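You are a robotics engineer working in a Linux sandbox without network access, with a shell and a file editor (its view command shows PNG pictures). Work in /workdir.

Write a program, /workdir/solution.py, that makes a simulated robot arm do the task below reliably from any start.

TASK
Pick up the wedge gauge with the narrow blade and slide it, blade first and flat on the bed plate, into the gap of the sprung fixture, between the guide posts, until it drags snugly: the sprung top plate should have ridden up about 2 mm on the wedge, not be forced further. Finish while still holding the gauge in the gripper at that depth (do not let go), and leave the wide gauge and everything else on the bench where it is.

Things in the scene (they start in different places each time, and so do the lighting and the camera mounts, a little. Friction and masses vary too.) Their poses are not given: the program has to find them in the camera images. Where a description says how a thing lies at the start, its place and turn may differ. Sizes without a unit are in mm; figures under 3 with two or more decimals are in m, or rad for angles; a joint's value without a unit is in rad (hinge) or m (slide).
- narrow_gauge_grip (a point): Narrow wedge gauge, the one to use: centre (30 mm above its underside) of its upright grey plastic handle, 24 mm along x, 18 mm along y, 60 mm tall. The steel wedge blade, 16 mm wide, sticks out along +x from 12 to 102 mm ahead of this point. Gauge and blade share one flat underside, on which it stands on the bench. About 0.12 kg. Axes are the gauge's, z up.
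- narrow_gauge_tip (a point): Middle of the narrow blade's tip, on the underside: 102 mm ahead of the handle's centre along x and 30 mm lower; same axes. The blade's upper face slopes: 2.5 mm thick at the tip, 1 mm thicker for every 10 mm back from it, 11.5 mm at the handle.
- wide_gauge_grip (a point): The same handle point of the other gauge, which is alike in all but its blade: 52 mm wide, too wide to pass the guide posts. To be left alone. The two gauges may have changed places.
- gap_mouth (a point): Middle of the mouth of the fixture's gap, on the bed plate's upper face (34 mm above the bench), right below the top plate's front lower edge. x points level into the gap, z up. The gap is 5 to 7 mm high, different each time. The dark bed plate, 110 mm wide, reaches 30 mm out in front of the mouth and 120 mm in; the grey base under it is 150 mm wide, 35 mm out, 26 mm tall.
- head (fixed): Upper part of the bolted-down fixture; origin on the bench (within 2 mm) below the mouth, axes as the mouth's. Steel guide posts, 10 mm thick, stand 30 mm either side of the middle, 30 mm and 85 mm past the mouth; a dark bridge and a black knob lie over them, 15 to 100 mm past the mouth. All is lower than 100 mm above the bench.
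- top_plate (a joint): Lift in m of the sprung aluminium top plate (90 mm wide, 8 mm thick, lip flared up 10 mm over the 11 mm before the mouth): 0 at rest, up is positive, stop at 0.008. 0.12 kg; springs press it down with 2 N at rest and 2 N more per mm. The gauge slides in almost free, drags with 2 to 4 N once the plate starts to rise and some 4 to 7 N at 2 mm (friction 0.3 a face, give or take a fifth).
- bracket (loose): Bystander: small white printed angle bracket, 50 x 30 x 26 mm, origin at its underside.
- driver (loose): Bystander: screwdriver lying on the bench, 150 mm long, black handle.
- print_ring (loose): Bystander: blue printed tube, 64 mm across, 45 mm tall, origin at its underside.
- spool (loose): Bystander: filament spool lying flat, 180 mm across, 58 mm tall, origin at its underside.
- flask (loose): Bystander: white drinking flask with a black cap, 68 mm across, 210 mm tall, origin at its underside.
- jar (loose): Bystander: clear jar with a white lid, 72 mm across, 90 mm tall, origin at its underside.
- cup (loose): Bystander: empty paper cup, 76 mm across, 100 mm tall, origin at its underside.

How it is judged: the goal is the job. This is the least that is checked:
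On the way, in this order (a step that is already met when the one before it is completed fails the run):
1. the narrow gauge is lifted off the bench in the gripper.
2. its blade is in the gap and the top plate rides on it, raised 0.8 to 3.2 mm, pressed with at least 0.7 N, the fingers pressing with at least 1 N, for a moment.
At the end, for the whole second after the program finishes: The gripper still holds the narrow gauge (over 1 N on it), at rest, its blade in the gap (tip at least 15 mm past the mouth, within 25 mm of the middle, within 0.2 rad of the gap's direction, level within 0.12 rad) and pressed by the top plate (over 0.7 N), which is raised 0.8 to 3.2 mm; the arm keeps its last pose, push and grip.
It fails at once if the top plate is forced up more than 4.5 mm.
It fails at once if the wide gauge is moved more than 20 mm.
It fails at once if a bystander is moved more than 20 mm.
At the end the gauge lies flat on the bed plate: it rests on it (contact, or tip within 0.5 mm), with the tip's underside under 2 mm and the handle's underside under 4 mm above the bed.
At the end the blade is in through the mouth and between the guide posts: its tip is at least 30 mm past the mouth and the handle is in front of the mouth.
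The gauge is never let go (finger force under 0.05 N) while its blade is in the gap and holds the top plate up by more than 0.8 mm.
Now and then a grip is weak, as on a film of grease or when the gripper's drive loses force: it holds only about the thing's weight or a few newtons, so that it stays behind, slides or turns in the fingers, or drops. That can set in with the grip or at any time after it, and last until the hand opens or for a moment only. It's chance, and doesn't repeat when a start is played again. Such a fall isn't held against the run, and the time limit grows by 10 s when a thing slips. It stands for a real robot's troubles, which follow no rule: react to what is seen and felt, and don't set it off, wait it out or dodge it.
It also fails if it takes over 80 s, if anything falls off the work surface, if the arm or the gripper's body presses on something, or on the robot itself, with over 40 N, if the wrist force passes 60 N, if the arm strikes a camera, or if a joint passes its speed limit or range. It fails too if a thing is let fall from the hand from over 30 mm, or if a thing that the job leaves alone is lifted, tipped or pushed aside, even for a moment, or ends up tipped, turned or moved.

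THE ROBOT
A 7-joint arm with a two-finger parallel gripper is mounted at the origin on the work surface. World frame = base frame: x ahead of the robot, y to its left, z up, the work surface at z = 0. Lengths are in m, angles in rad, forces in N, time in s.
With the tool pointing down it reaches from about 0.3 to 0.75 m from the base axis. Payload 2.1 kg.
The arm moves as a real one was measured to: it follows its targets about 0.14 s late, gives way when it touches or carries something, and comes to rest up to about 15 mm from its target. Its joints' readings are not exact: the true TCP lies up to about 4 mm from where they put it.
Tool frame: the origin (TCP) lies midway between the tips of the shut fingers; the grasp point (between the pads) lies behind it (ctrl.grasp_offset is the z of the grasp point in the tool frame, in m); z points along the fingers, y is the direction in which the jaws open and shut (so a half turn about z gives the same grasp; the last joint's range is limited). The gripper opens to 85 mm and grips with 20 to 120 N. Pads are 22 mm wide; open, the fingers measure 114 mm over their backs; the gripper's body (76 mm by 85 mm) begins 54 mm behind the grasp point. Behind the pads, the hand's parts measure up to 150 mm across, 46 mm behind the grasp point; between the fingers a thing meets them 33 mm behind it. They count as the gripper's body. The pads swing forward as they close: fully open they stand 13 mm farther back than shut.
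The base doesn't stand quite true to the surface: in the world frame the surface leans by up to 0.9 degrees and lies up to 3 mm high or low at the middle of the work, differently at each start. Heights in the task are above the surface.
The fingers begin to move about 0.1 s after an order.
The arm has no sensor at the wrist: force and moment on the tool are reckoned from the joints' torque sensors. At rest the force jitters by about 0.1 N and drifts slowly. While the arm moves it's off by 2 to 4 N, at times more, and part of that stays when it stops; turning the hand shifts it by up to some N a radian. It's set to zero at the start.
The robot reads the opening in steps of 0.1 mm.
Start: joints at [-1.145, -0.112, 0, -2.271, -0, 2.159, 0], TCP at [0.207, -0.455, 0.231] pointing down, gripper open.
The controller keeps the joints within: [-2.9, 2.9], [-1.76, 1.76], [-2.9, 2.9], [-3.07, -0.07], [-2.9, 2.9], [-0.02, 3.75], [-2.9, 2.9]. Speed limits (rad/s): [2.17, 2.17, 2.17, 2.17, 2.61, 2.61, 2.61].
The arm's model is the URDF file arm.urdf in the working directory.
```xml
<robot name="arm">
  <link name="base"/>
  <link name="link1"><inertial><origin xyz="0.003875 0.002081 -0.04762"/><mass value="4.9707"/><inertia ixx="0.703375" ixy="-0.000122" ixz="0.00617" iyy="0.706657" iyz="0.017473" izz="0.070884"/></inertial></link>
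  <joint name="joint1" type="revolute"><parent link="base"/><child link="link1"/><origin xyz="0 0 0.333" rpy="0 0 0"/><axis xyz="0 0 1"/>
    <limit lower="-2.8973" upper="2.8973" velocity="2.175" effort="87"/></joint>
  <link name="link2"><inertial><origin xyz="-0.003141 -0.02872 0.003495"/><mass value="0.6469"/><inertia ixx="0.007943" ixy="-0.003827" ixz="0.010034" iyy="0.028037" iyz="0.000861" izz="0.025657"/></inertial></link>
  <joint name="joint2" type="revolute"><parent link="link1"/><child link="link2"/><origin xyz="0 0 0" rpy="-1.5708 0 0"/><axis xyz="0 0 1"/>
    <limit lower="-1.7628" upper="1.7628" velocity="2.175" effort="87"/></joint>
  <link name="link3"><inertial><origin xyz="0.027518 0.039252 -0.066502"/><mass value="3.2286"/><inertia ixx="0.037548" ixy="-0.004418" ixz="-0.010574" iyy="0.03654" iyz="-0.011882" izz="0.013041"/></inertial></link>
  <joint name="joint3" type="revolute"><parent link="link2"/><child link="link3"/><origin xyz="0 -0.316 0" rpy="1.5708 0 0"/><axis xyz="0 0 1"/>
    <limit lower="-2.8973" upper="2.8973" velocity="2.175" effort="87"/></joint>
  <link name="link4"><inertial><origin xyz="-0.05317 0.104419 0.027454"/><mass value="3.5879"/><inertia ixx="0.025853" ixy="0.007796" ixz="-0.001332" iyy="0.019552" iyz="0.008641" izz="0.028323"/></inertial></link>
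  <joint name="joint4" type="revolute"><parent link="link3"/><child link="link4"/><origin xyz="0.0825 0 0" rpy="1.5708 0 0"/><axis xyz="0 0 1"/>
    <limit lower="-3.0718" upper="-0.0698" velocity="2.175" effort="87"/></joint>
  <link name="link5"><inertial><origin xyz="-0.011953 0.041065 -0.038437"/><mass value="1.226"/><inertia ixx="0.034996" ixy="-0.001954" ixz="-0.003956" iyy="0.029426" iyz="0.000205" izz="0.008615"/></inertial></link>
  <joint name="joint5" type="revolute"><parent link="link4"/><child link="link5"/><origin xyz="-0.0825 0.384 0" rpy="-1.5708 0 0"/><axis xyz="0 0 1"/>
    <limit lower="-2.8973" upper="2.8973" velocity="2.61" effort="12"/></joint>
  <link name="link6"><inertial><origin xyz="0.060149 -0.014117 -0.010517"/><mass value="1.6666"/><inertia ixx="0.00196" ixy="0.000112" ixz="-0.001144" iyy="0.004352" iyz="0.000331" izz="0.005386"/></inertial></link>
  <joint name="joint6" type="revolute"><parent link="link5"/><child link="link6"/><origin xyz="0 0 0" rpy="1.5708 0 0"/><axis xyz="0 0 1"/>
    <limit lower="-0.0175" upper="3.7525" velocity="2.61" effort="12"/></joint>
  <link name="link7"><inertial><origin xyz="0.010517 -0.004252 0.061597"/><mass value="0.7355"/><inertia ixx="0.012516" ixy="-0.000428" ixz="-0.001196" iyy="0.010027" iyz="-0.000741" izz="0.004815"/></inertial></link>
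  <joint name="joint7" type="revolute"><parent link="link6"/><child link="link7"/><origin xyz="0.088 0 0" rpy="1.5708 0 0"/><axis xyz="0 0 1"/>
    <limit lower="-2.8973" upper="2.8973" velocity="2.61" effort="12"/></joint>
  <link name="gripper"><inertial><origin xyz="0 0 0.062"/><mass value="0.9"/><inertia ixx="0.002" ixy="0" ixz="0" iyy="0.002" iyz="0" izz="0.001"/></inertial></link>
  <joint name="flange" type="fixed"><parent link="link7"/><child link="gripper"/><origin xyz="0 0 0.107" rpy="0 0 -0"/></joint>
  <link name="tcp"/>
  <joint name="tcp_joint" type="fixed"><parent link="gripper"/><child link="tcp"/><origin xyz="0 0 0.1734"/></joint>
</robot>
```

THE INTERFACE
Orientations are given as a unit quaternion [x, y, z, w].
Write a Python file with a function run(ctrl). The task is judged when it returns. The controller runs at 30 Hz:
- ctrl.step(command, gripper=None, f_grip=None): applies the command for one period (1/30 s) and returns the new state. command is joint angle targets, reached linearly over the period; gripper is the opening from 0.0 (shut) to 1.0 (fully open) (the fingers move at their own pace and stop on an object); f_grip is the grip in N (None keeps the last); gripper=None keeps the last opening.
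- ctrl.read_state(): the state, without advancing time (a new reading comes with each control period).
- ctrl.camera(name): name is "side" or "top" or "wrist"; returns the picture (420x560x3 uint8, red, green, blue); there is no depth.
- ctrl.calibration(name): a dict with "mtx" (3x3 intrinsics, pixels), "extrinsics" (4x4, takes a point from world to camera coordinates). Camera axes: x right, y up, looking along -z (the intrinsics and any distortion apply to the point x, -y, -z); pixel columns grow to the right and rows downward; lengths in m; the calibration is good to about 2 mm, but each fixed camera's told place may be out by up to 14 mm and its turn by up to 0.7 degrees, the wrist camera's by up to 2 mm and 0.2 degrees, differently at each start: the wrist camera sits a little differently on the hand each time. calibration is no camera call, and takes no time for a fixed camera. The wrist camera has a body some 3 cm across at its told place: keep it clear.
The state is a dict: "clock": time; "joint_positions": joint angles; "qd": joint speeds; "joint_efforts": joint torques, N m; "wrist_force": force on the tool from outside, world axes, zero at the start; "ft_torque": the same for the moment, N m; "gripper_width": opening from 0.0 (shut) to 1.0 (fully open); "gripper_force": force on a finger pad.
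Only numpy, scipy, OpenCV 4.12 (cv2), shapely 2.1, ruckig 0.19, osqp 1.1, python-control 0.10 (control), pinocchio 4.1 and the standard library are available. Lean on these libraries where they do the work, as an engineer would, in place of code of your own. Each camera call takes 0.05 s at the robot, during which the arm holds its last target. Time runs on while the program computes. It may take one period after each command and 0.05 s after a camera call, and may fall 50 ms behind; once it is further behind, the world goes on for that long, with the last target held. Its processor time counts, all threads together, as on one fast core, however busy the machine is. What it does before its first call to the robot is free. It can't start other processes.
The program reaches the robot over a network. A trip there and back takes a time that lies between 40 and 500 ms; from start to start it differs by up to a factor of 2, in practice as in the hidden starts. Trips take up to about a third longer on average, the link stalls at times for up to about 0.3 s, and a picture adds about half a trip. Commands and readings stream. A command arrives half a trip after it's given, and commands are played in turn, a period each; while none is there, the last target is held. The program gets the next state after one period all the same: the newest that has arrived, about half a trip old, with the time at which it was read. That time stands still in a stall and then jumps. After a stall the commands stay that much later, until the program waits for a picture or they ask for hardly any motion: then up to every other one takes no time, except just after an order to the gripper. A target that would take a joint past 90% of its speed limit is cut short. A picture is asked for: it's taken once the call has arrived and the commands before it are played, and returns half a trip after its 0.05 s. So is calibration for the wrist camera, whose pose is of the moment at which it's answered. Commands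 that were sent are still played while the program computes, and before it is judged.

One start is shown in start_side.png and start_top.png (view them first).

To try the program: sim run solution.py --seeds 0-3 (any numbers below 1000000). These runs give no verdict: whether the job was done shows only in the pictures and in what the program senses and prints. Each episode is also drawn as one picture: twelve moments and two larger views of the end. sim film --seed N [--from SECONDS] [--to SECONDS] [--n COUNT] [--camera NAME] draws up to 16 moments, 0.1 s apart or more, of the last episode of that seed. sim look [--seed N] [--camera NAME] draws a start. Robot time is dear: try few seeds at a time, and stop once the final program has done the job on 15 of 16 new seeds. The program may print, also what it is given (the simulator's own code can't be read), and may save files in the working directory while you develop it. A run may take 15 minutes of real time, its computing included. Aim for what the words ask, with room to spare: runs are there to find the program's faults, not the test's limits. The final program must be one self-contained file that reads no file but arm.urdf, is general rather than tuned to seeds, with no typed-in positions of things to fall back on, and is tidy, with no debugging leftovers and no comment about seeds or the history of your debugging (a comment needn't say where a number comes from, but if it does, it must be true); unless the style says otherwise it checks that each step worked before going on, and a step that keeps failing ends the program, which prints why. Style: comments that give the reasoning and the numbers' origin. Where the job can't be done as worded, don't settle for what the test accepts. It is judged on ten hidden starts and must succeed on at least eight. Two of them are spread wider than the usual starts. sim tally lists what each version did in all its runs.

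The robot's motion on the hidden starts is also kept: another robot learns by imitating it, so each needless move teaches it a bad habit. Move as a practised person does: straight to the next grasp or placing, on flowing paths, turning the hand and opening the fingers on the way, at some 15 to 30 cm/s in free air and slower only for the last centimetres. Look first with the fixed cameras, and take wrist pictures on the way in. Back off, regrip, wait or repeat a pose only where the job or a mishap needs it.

View /workdir/start_side.png

View /workdir/start_top.png

```bash
cd /workdir; ls -la; sim --help; nproc; python3 -V
```

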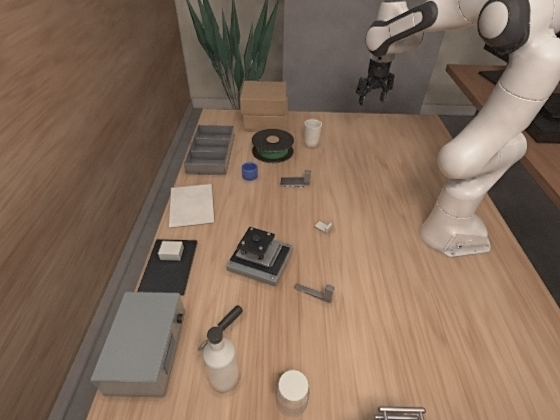

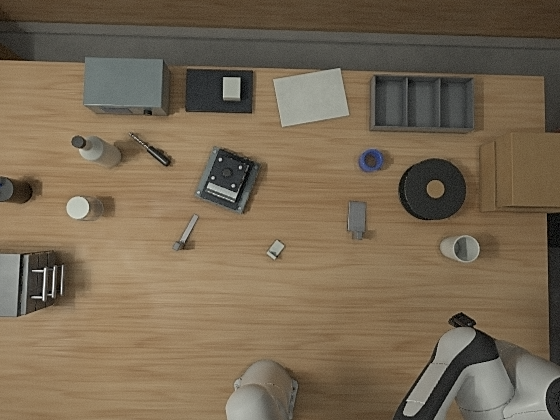

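```text
total 660
drwxr-xr-x  3 agent agent   4096 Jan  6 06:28 .
drwxr-xr-x 23 root  root    4096 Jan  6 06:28 ..
-rw-r--r--  1 agent agent   3563 Jan  1  1970 arm.urdf
drwxr-xr-x  2 agent agent   4096 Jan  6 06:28 pics
-rw-r--r--  1 agent agent 299699 Jan  1  1970 start_side.png
-rw-r--r--  1 agent agent 352322 Jan  1  1970 start_top.png
usage: sim [-h] {run,look,film,tally} ...

positional arguments:
  {run,look,film,tally}

options:
  -h, --help            show this help message and exit
4
Python 3.13.15
```

```bash
cd /workdir; for c in run look film tally; do sim $c --help; done; ls pics; cat arm.urdf | head -5; for s in 0 1 2 3 4 5; do sim look --seed $s; done; ls -la . pics
```

```text
usage: sim run [-h] [--seeds SEEDS] [--film] program

positional arguments:
  program

options:
  -h, --help     show this help message and exit
  --seeds SEEDS
  --film
usage: sim look [-h] [--seed SEED] [--camera CAMERA]

options:
  -h, --help       show this help message and exit
  --seed SEED
  --camera CAMERA
usage: sim film [-h] [--seed SEED] [--from START] [--to STOP] [--n N]
                [--camera CAMERA]

options:
  -h, --help       show this help message and exit
  --seed SEED
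  --from START
  --to STOP
  --n N
  --camera CAMERA
usage: sim tally [-h] [program]

positional arguments:
  program

options:
  -h, --help  show this help message and exit
<robot name="arm">
  <link name="base"/>
  <link name="link1"><inertial><origin xyz="0.003875 0.002081 -0.04762"/><mass value="4.9707"/><inertia ixx="0.703375" ixy="-0.000122" ixz="0.00617" iyy="0.706657" iyz="0.017473" izz="0.070884"/></inertial></link>
  <joint name="joint1" type="revolute"><parent link="base"/><child link="link1"/><origin xyz="0 0 0.333" rpy="0 0 0"/><axis xyz="0 0 1"/>
    <limit lower="-2.8973" upper="2.8973" velocity="2.175" effort="87"/></joint>
picture: /workdir/pics/look_1.png
picture: /workdir/pics/look_2.png
picture: /workdir/pics/look_3.png
picture: /workdir/pics/look_4.png
picture: /workdir/pics/look_5.png
picture: /workdir/pics/look_6.png
.:
total 660
drwxr-xr-x  3 agent agent   4096 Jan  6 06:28 .
drwxr-xr-x 23 root  root    4096 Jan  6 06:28 ..
-rw-r--r--  1 agent agent   3563 Jan  1  1970 arm.urdf
drwxr-xr-x  2 agent agent   4096 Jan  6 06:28 pics
-rw-r--r--  1 agent agent 299699 Jan  1  1970 start_side.png
-rw-r--r--  1 agent agent 352322 Jan  1  1970 start_top.png

pics:
total 1784
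drwxr-xr-x 2 agent agent   4096 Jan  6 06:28 .
drwxr-xr-x 3 agent agent   4096 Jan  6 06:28 ..
-rw-r--r-- 1 agent agent 299931 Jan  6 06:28 look_1.png
-rw-r--r-- 1 agent agent 300218 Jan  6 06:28 look_2.png
-rw-r--r-- 1 agent agent 300479 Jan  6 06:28 look_3.png
-rw-r--r-- 1 agent agent 302906 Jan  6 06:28 look_4.png
-rw-r--r-- 1 agent agent 299996 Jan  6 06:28 look_5.png
-rw-r--r-- 1 agent agent 301275 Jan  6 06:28 look_6.png
```

```bash
cd /workdir; for s in 0 1 2 3 4 5 6 7 8 9 10 11; do sim look --seed $s --camera top; done; sim look --seed 0 --camera wrist; python3 -c "
import cv2,numpy as np
I=[cv2.imread(f'pics/look_{i}.png') for i in range(7,19)]
print(I[0].shape)
cv2.imwrite('m.png',np.vstack([np.hstack(I[i*3:i*3+3]) for i in range(4)]))
I=[cv2.imread(f'pics/look_{i}.png') for i in range(1,7)]
cv2.imwrite('m2.png',np.vstack([np.hstack(I[i*3:i*3+3]) for i in range(2)]))
"
```

View /workdir/m.png

View /workdir/m2.png

View /workdir/pics/look_19.png

```text
picture: /workdir/pics/look_7.png
picture: /workdir/pics/look_8.png
picture: /workdir/pics/look_9.png
picture: /workdir/pics/look_10.png
picture: /workdir/pics/look_11.png
picture: /workdir/pics/look_12.png
picture: /workdir/pics/look_13.png
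picture: /workdir/pics/look_14.png
picture: /workdir/pics/look_15.png
picture: /workdir/pics/look_16.png
picture: /workdir/pics/look_17.png
picture: /workdir/pics/look_18.png
picture: /workdir/pics/look_19.png
(420, 560, 3)
```

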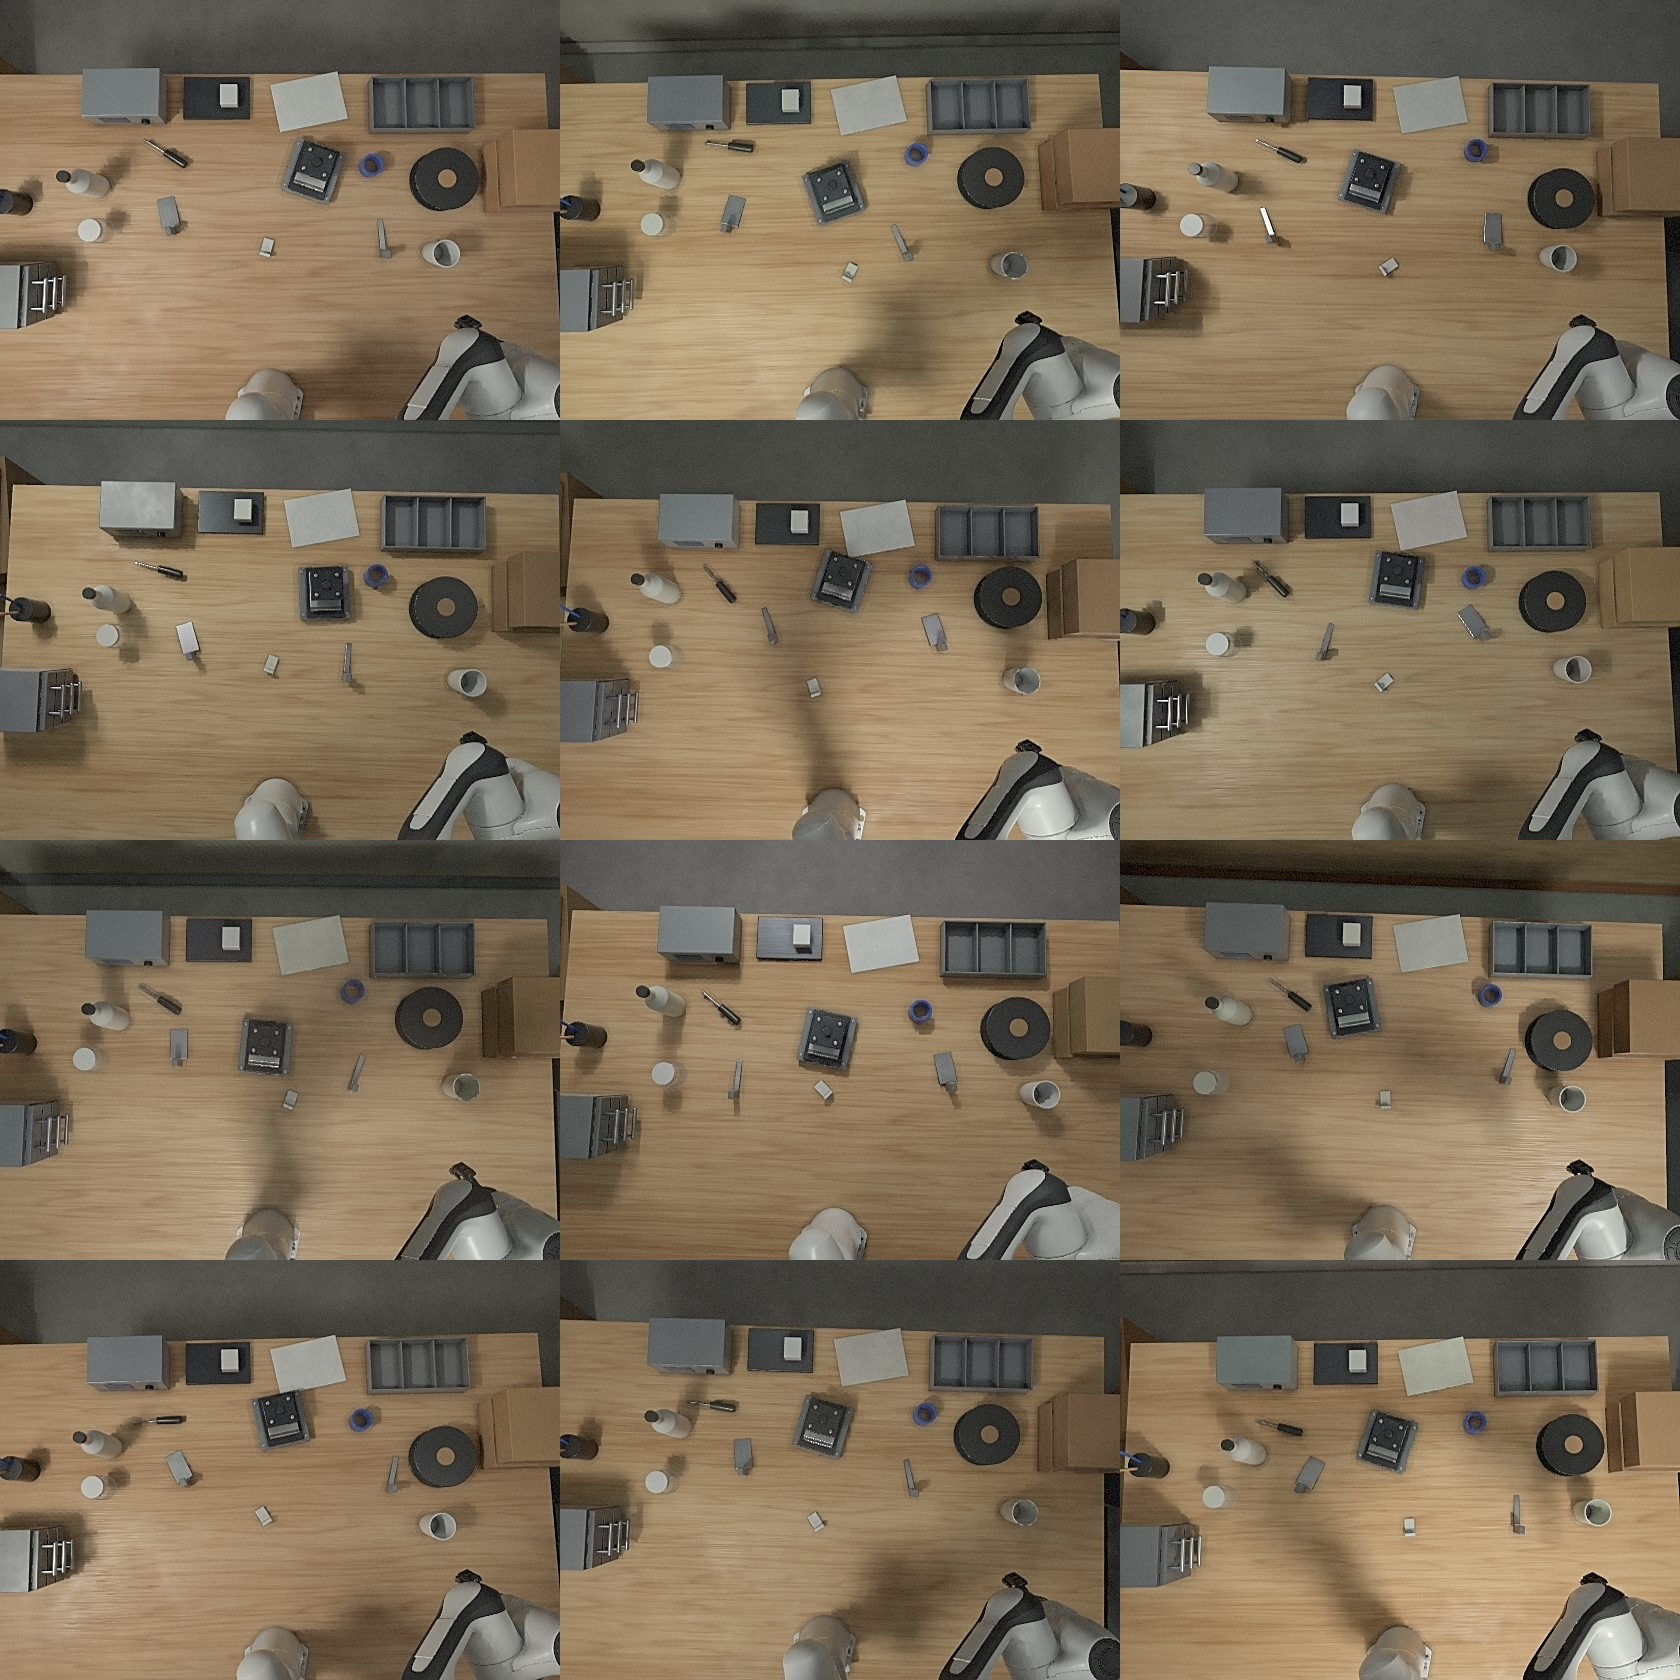

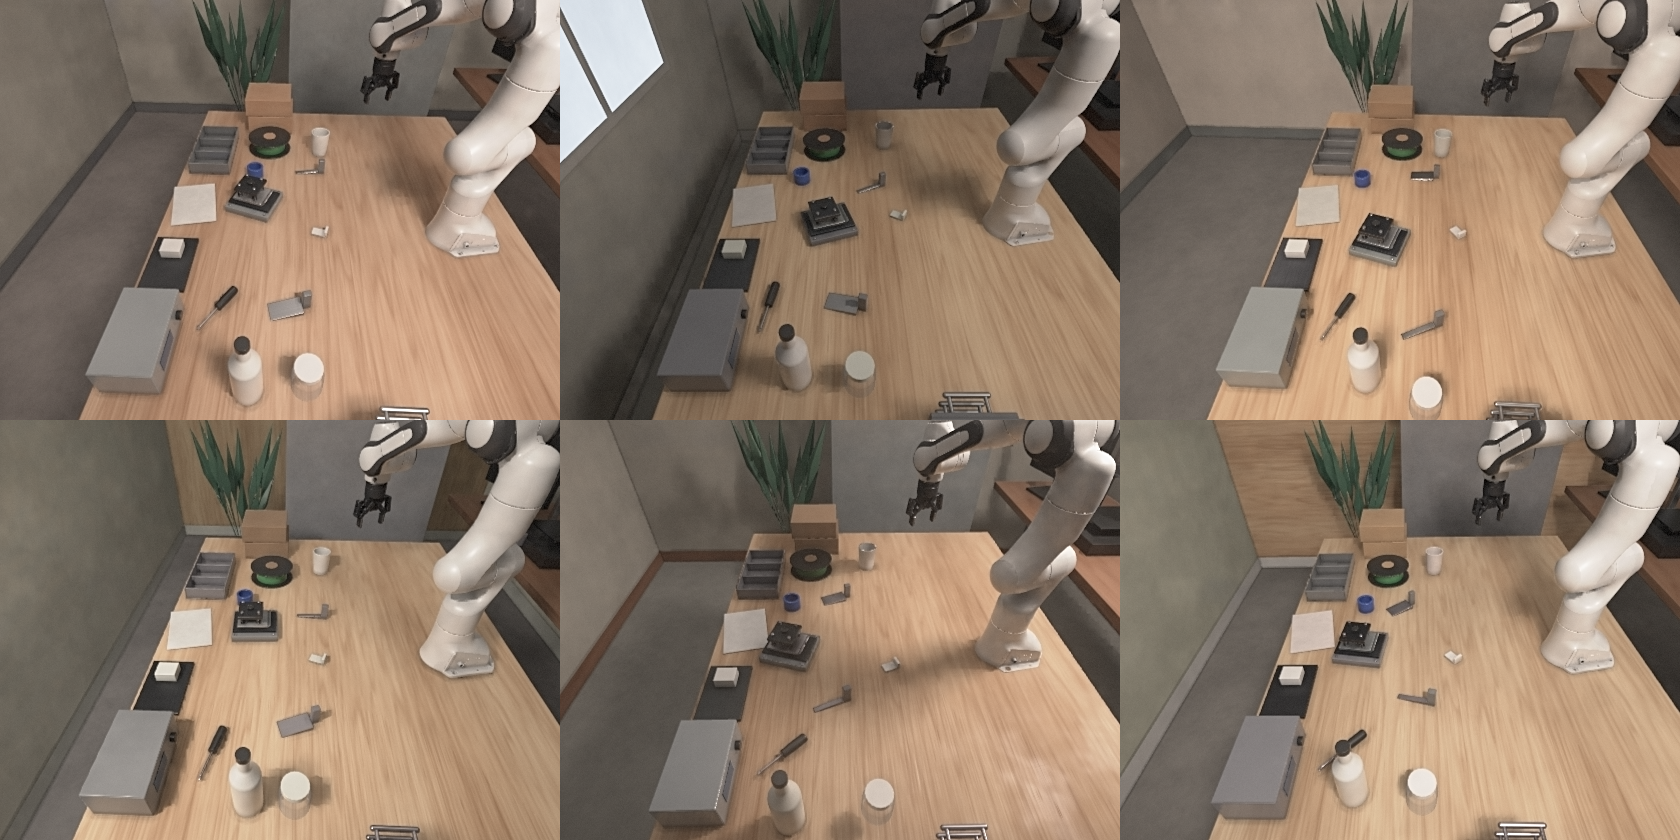

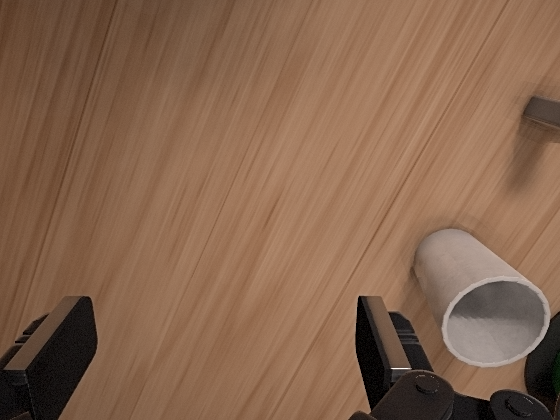

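```bash
cd /workdir; mkdir -p d; cat > probe0.py <<'E'
import numpy as np, pickle, time, os
def run(ctrl):
    out={}
    s=ctrl.read_state(); print(s, ctrl.grasp_offset, [a for a in dir(ctrl) if not a.startswith('_')])
    for n in ['top','side','wrist']:
        out[n]=(ctrl.camera(n),ctrl.calibration(n)); print(n,out[n][1], ctrl.read_state()['clock'])
    out['s']=s
    k=len([f for f in os.listdir('d') if f.startswith('p0')])
    pickle.dump(out,open(f'd/p0_{k}.pkl','wb'))
E
time sim run probe0.py --seeds 0; ls d
```

```text
seed 0: ran (3.56 s)
  peaks (forces smoothed over 0.04 s; joint_speed as a share of its limit): {'wrist_N': 0.04, 'joint_speed': 0.0}
  printed:
    {'clock': 0.0, 'joint_positions': array([-1.14500536e+00, -1.12100206e-01,  3.29925377e-05, -2.27089193e+00,
           -1.18675098e-07,  2.15908037e+00,  9.96018802e-06]), 'qd': array([-0.0025005 , -0.00071878, -0.00216344,  0.00012842,  0.00133613,
            0.00413604,  0.0001741 ]), 'joint_efforts': array([-1.10271322e-01, -2.59659266e+01, -1.97160246e-01,  2.25332618e+01,
            5.79260061e-01,  2.49015984e+00, -4.29391038e-03]), 'wrist_force': array([0., 0., 0.]), 'ft_torque': array([-0.00159075, -0.00102896, -0.00239274]), 'gripper_force': 0.0, 'gripper_width': 1.0003747072599531} -0.0187 ['MotionError', 'calibration', 'camera', 'grasp_offset', 'read_state', 'step']
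    top {'mtx': array([[399.09456891,   0.        , 275.43586687],
           [  0.        , 399.09456891, 205.72164137],
           [  0.        ,   0.        ,   1.        ]]), 'extrinsics': array([[-0.01303857, -0.99989164, -0.0068337 , -0.00916468],
           [ 0.99690727, -0.01352873,  0.07741362, -0.5485925 ],
           [-0.07749768, -0.0058032 ,  0.99697564, -1.15647444],
           [ 0.        ,  0.        ,  0.        ,  1.        ]])} 0.4167
    side {'mtx': array([[353.64351393,   0.        , 281.29499985],
           [  0.        , 353.64351393, 214.2331963 ],
           [  0.        ,   0.        ,   1.        ]]), 'extrinsics': array([[-0.99905219, -0.03790685,  0.02139586,  0.53907717],
           [ 0.04148969, -0.68061819,  0.73146257, -0.06578247],
           [-0.01316504,  0.73165699,  0.68154584, -1.15626798],
           [ 0.        ,  0.        ,  0.        ,  1.        ]])} 1.0917
    wrist {'mtx': array([[457.55540582,   0.        , 276.4005151 ],
           [  0.        , 457.55540582, 200.51468633],
           [  0.        ,   0.        ,   1.        ]]), 'extrinsics': array([[ 9.10754926e-01,  4.12947143e-01, -3.49763159e-04,
            -1.67811078e-02],
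           [-3.90212823e-01,  8.60336608e-01, -3.27955596e-01,
             5.15576411e-01],
           [-1.35127412e-01,  2.98823656e-01,  9.44693074e-01,
            -2.17542388e-01],
           [ 0.00000000e+00,  0.00000000e+00,  0.00000000e+00,
             1.00000000e+00]])} 2.0833
1 run
p0_0.pkl

real	0m3.296s
user	0m0.019s
sys	0m0.011s
```

```bash
cd /workdir; cat > t.py <<'E'
import numpy as np,pickle,pinocchio as pin
np.set_printoptions(precision=4,suppress=True)
m=pin.buildModelFromUrdf('arm.urdf');d=m.createData()
o=pickle.load(open('d/p0_0.pkl','rb'))
pin.framesForwardKinematics(m,d,o['s']['joint_positions']);T=d.oMf[m.getFrameId('tcp')].homogeneous
print(T)
print(np.linalg.inv(T)@np.linalg.inv(o['wrist'][1]['extrinsics']))
for n in ['top','side']: print(np.linalg.inv(o[n][1]['extrinsics']))
E
python3 t.py; python3 -c "
import cv2,numpy as np
I=[cv2.imread(f'pics/look_{i}.png')[120:290,140:420] for i in (7,9,13,16)]
I=[cv2.resize(i,None,fx=3,fy=3,interpolation=cv2.INTER_CUBIC) for i in I]
cv2.imwrite('m.png',np.vstack([np.hstack(I[i*2:i*2+2]) for i in range(2)]))"
```

View /workdir/m.png

```text
[[ 0.4131 -0.9107  0.0001  0.2065]
 [-0.9107 -0.4131 -0.0003 -0.4553]
 [ 0.0003 -0.     -1.      0.2315]
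 [ 0.      0.      0.      1.    ]]
[[ 0.0001 -0.9448 -0.3277 -0.0842]
 [-1.     -0.     -0.0004 -0.0169]
 [ 0.0004  0.3277 -0.9448 -0.1431]
 [ 0.      0.      0.      1.    ]]
[[-0.013   0.9969 -0.0775  0.4572]
 [-0.9999 -0.0135 -0.0058 -0.0233]
 [-0.0068  0.0774  0.997   1.1954]
 [ 0.      0.      0.      1.    ]]
[[-0.9991  0.0415 -0.0132  0.5261]
 [-0.0379 -0.6806  0.7317  0.8217]
 [ 0.0214  0.7315  0.6815  0.8246]
 [ 0.      0.      0.      1.    ]]
```

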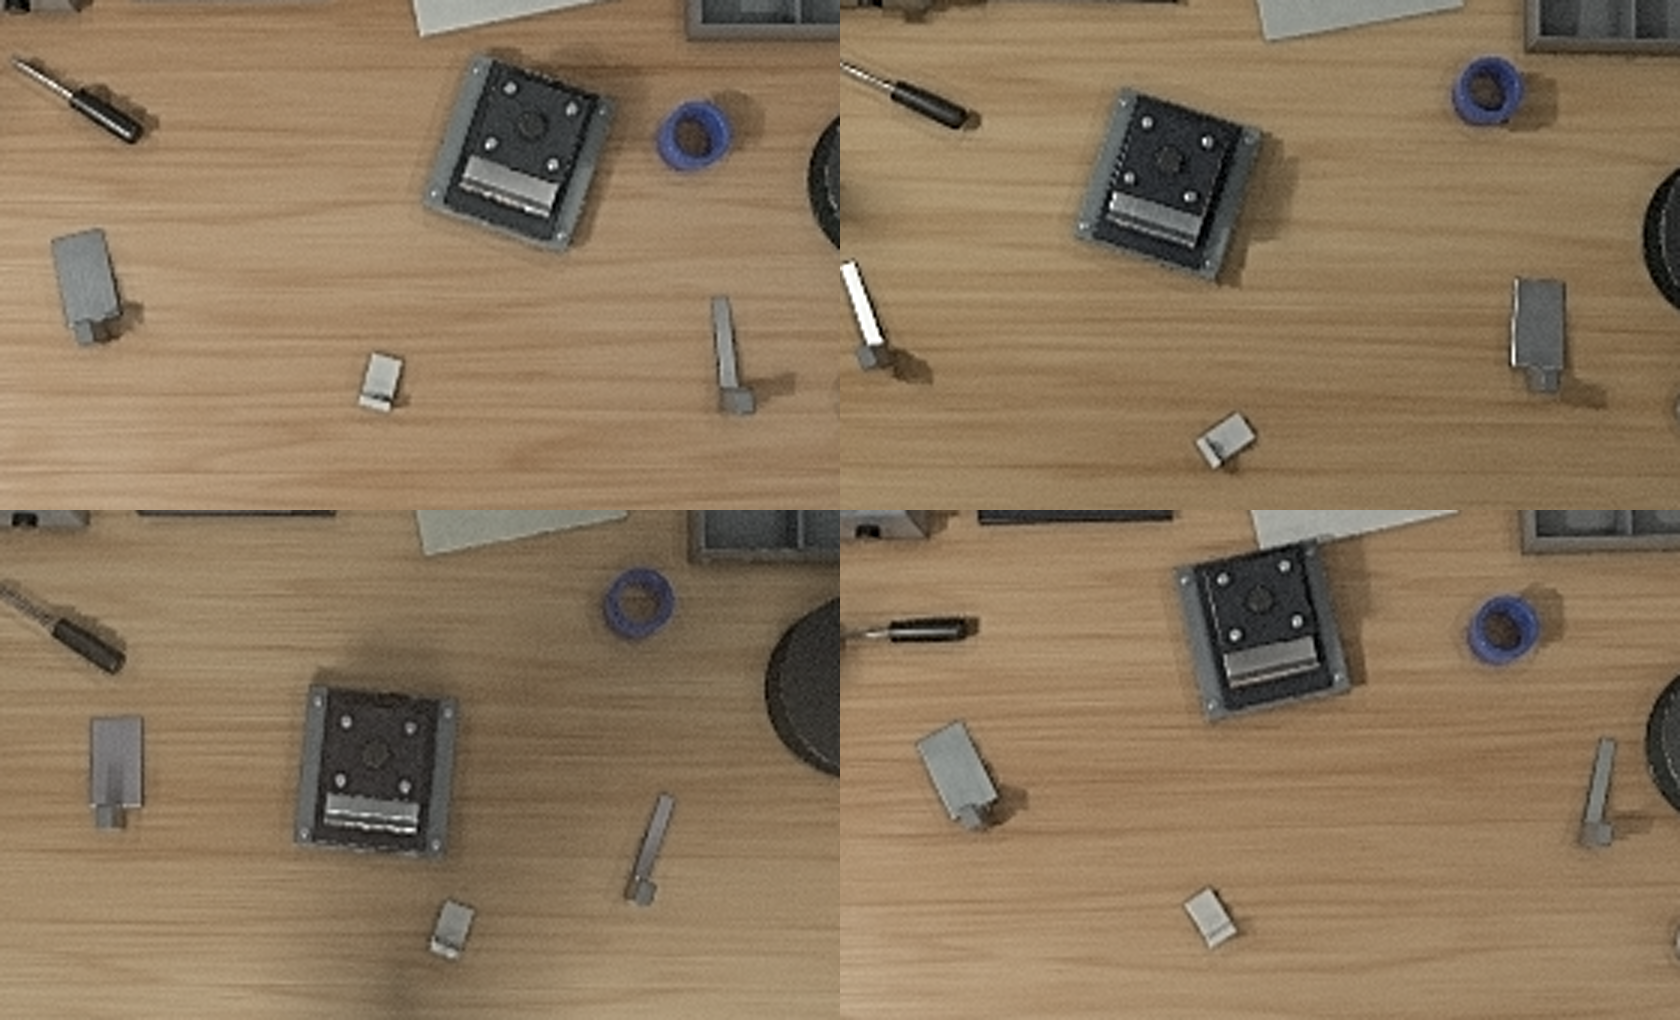

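```bash
cd /workdir; mkdir -p tops; for i in $(seq 0 11); do cp pics/look_$((i+7)).png tops/$i.png; done; for s in $(seq 12 59); do f=$(sim look --seed $s --camera top | cut -d' ' -f2); mv $f tops/$s.png; done; python3 -c "
import cv2,numpy as np
I=[]
for i in range(12,42):
    im=cv2.imread(f'tops/{i}.png')[100:300,60:500]
    I.append(im)
cv2.imwrite('m2.png',np.vstack([np.hstack(I[i*4:i*4+4]) for i in range(7)]))
J=[]
for im in I:
    f=cv2.GaussianBlur(im.astype(np.float32),(0,0),0.7)
    c=(f[...,2]-f[...,0])/(f.sum(2)+20)
    J.append(np.clip(255*(1-c/np.median(c)),0,255))
cv2.imwrite('m.png',np.vstack([np.hstack(J[i*4:i*4+4]) for i in range(7)]))"
```

View /workdir/m.png

View /workdir/m2.png

```text
[ WARN:0@0.343] global loadsave.cpp:1063 imwrite_ Unsupported depth image for selected encoder is fallbacked to CV_8U.
```

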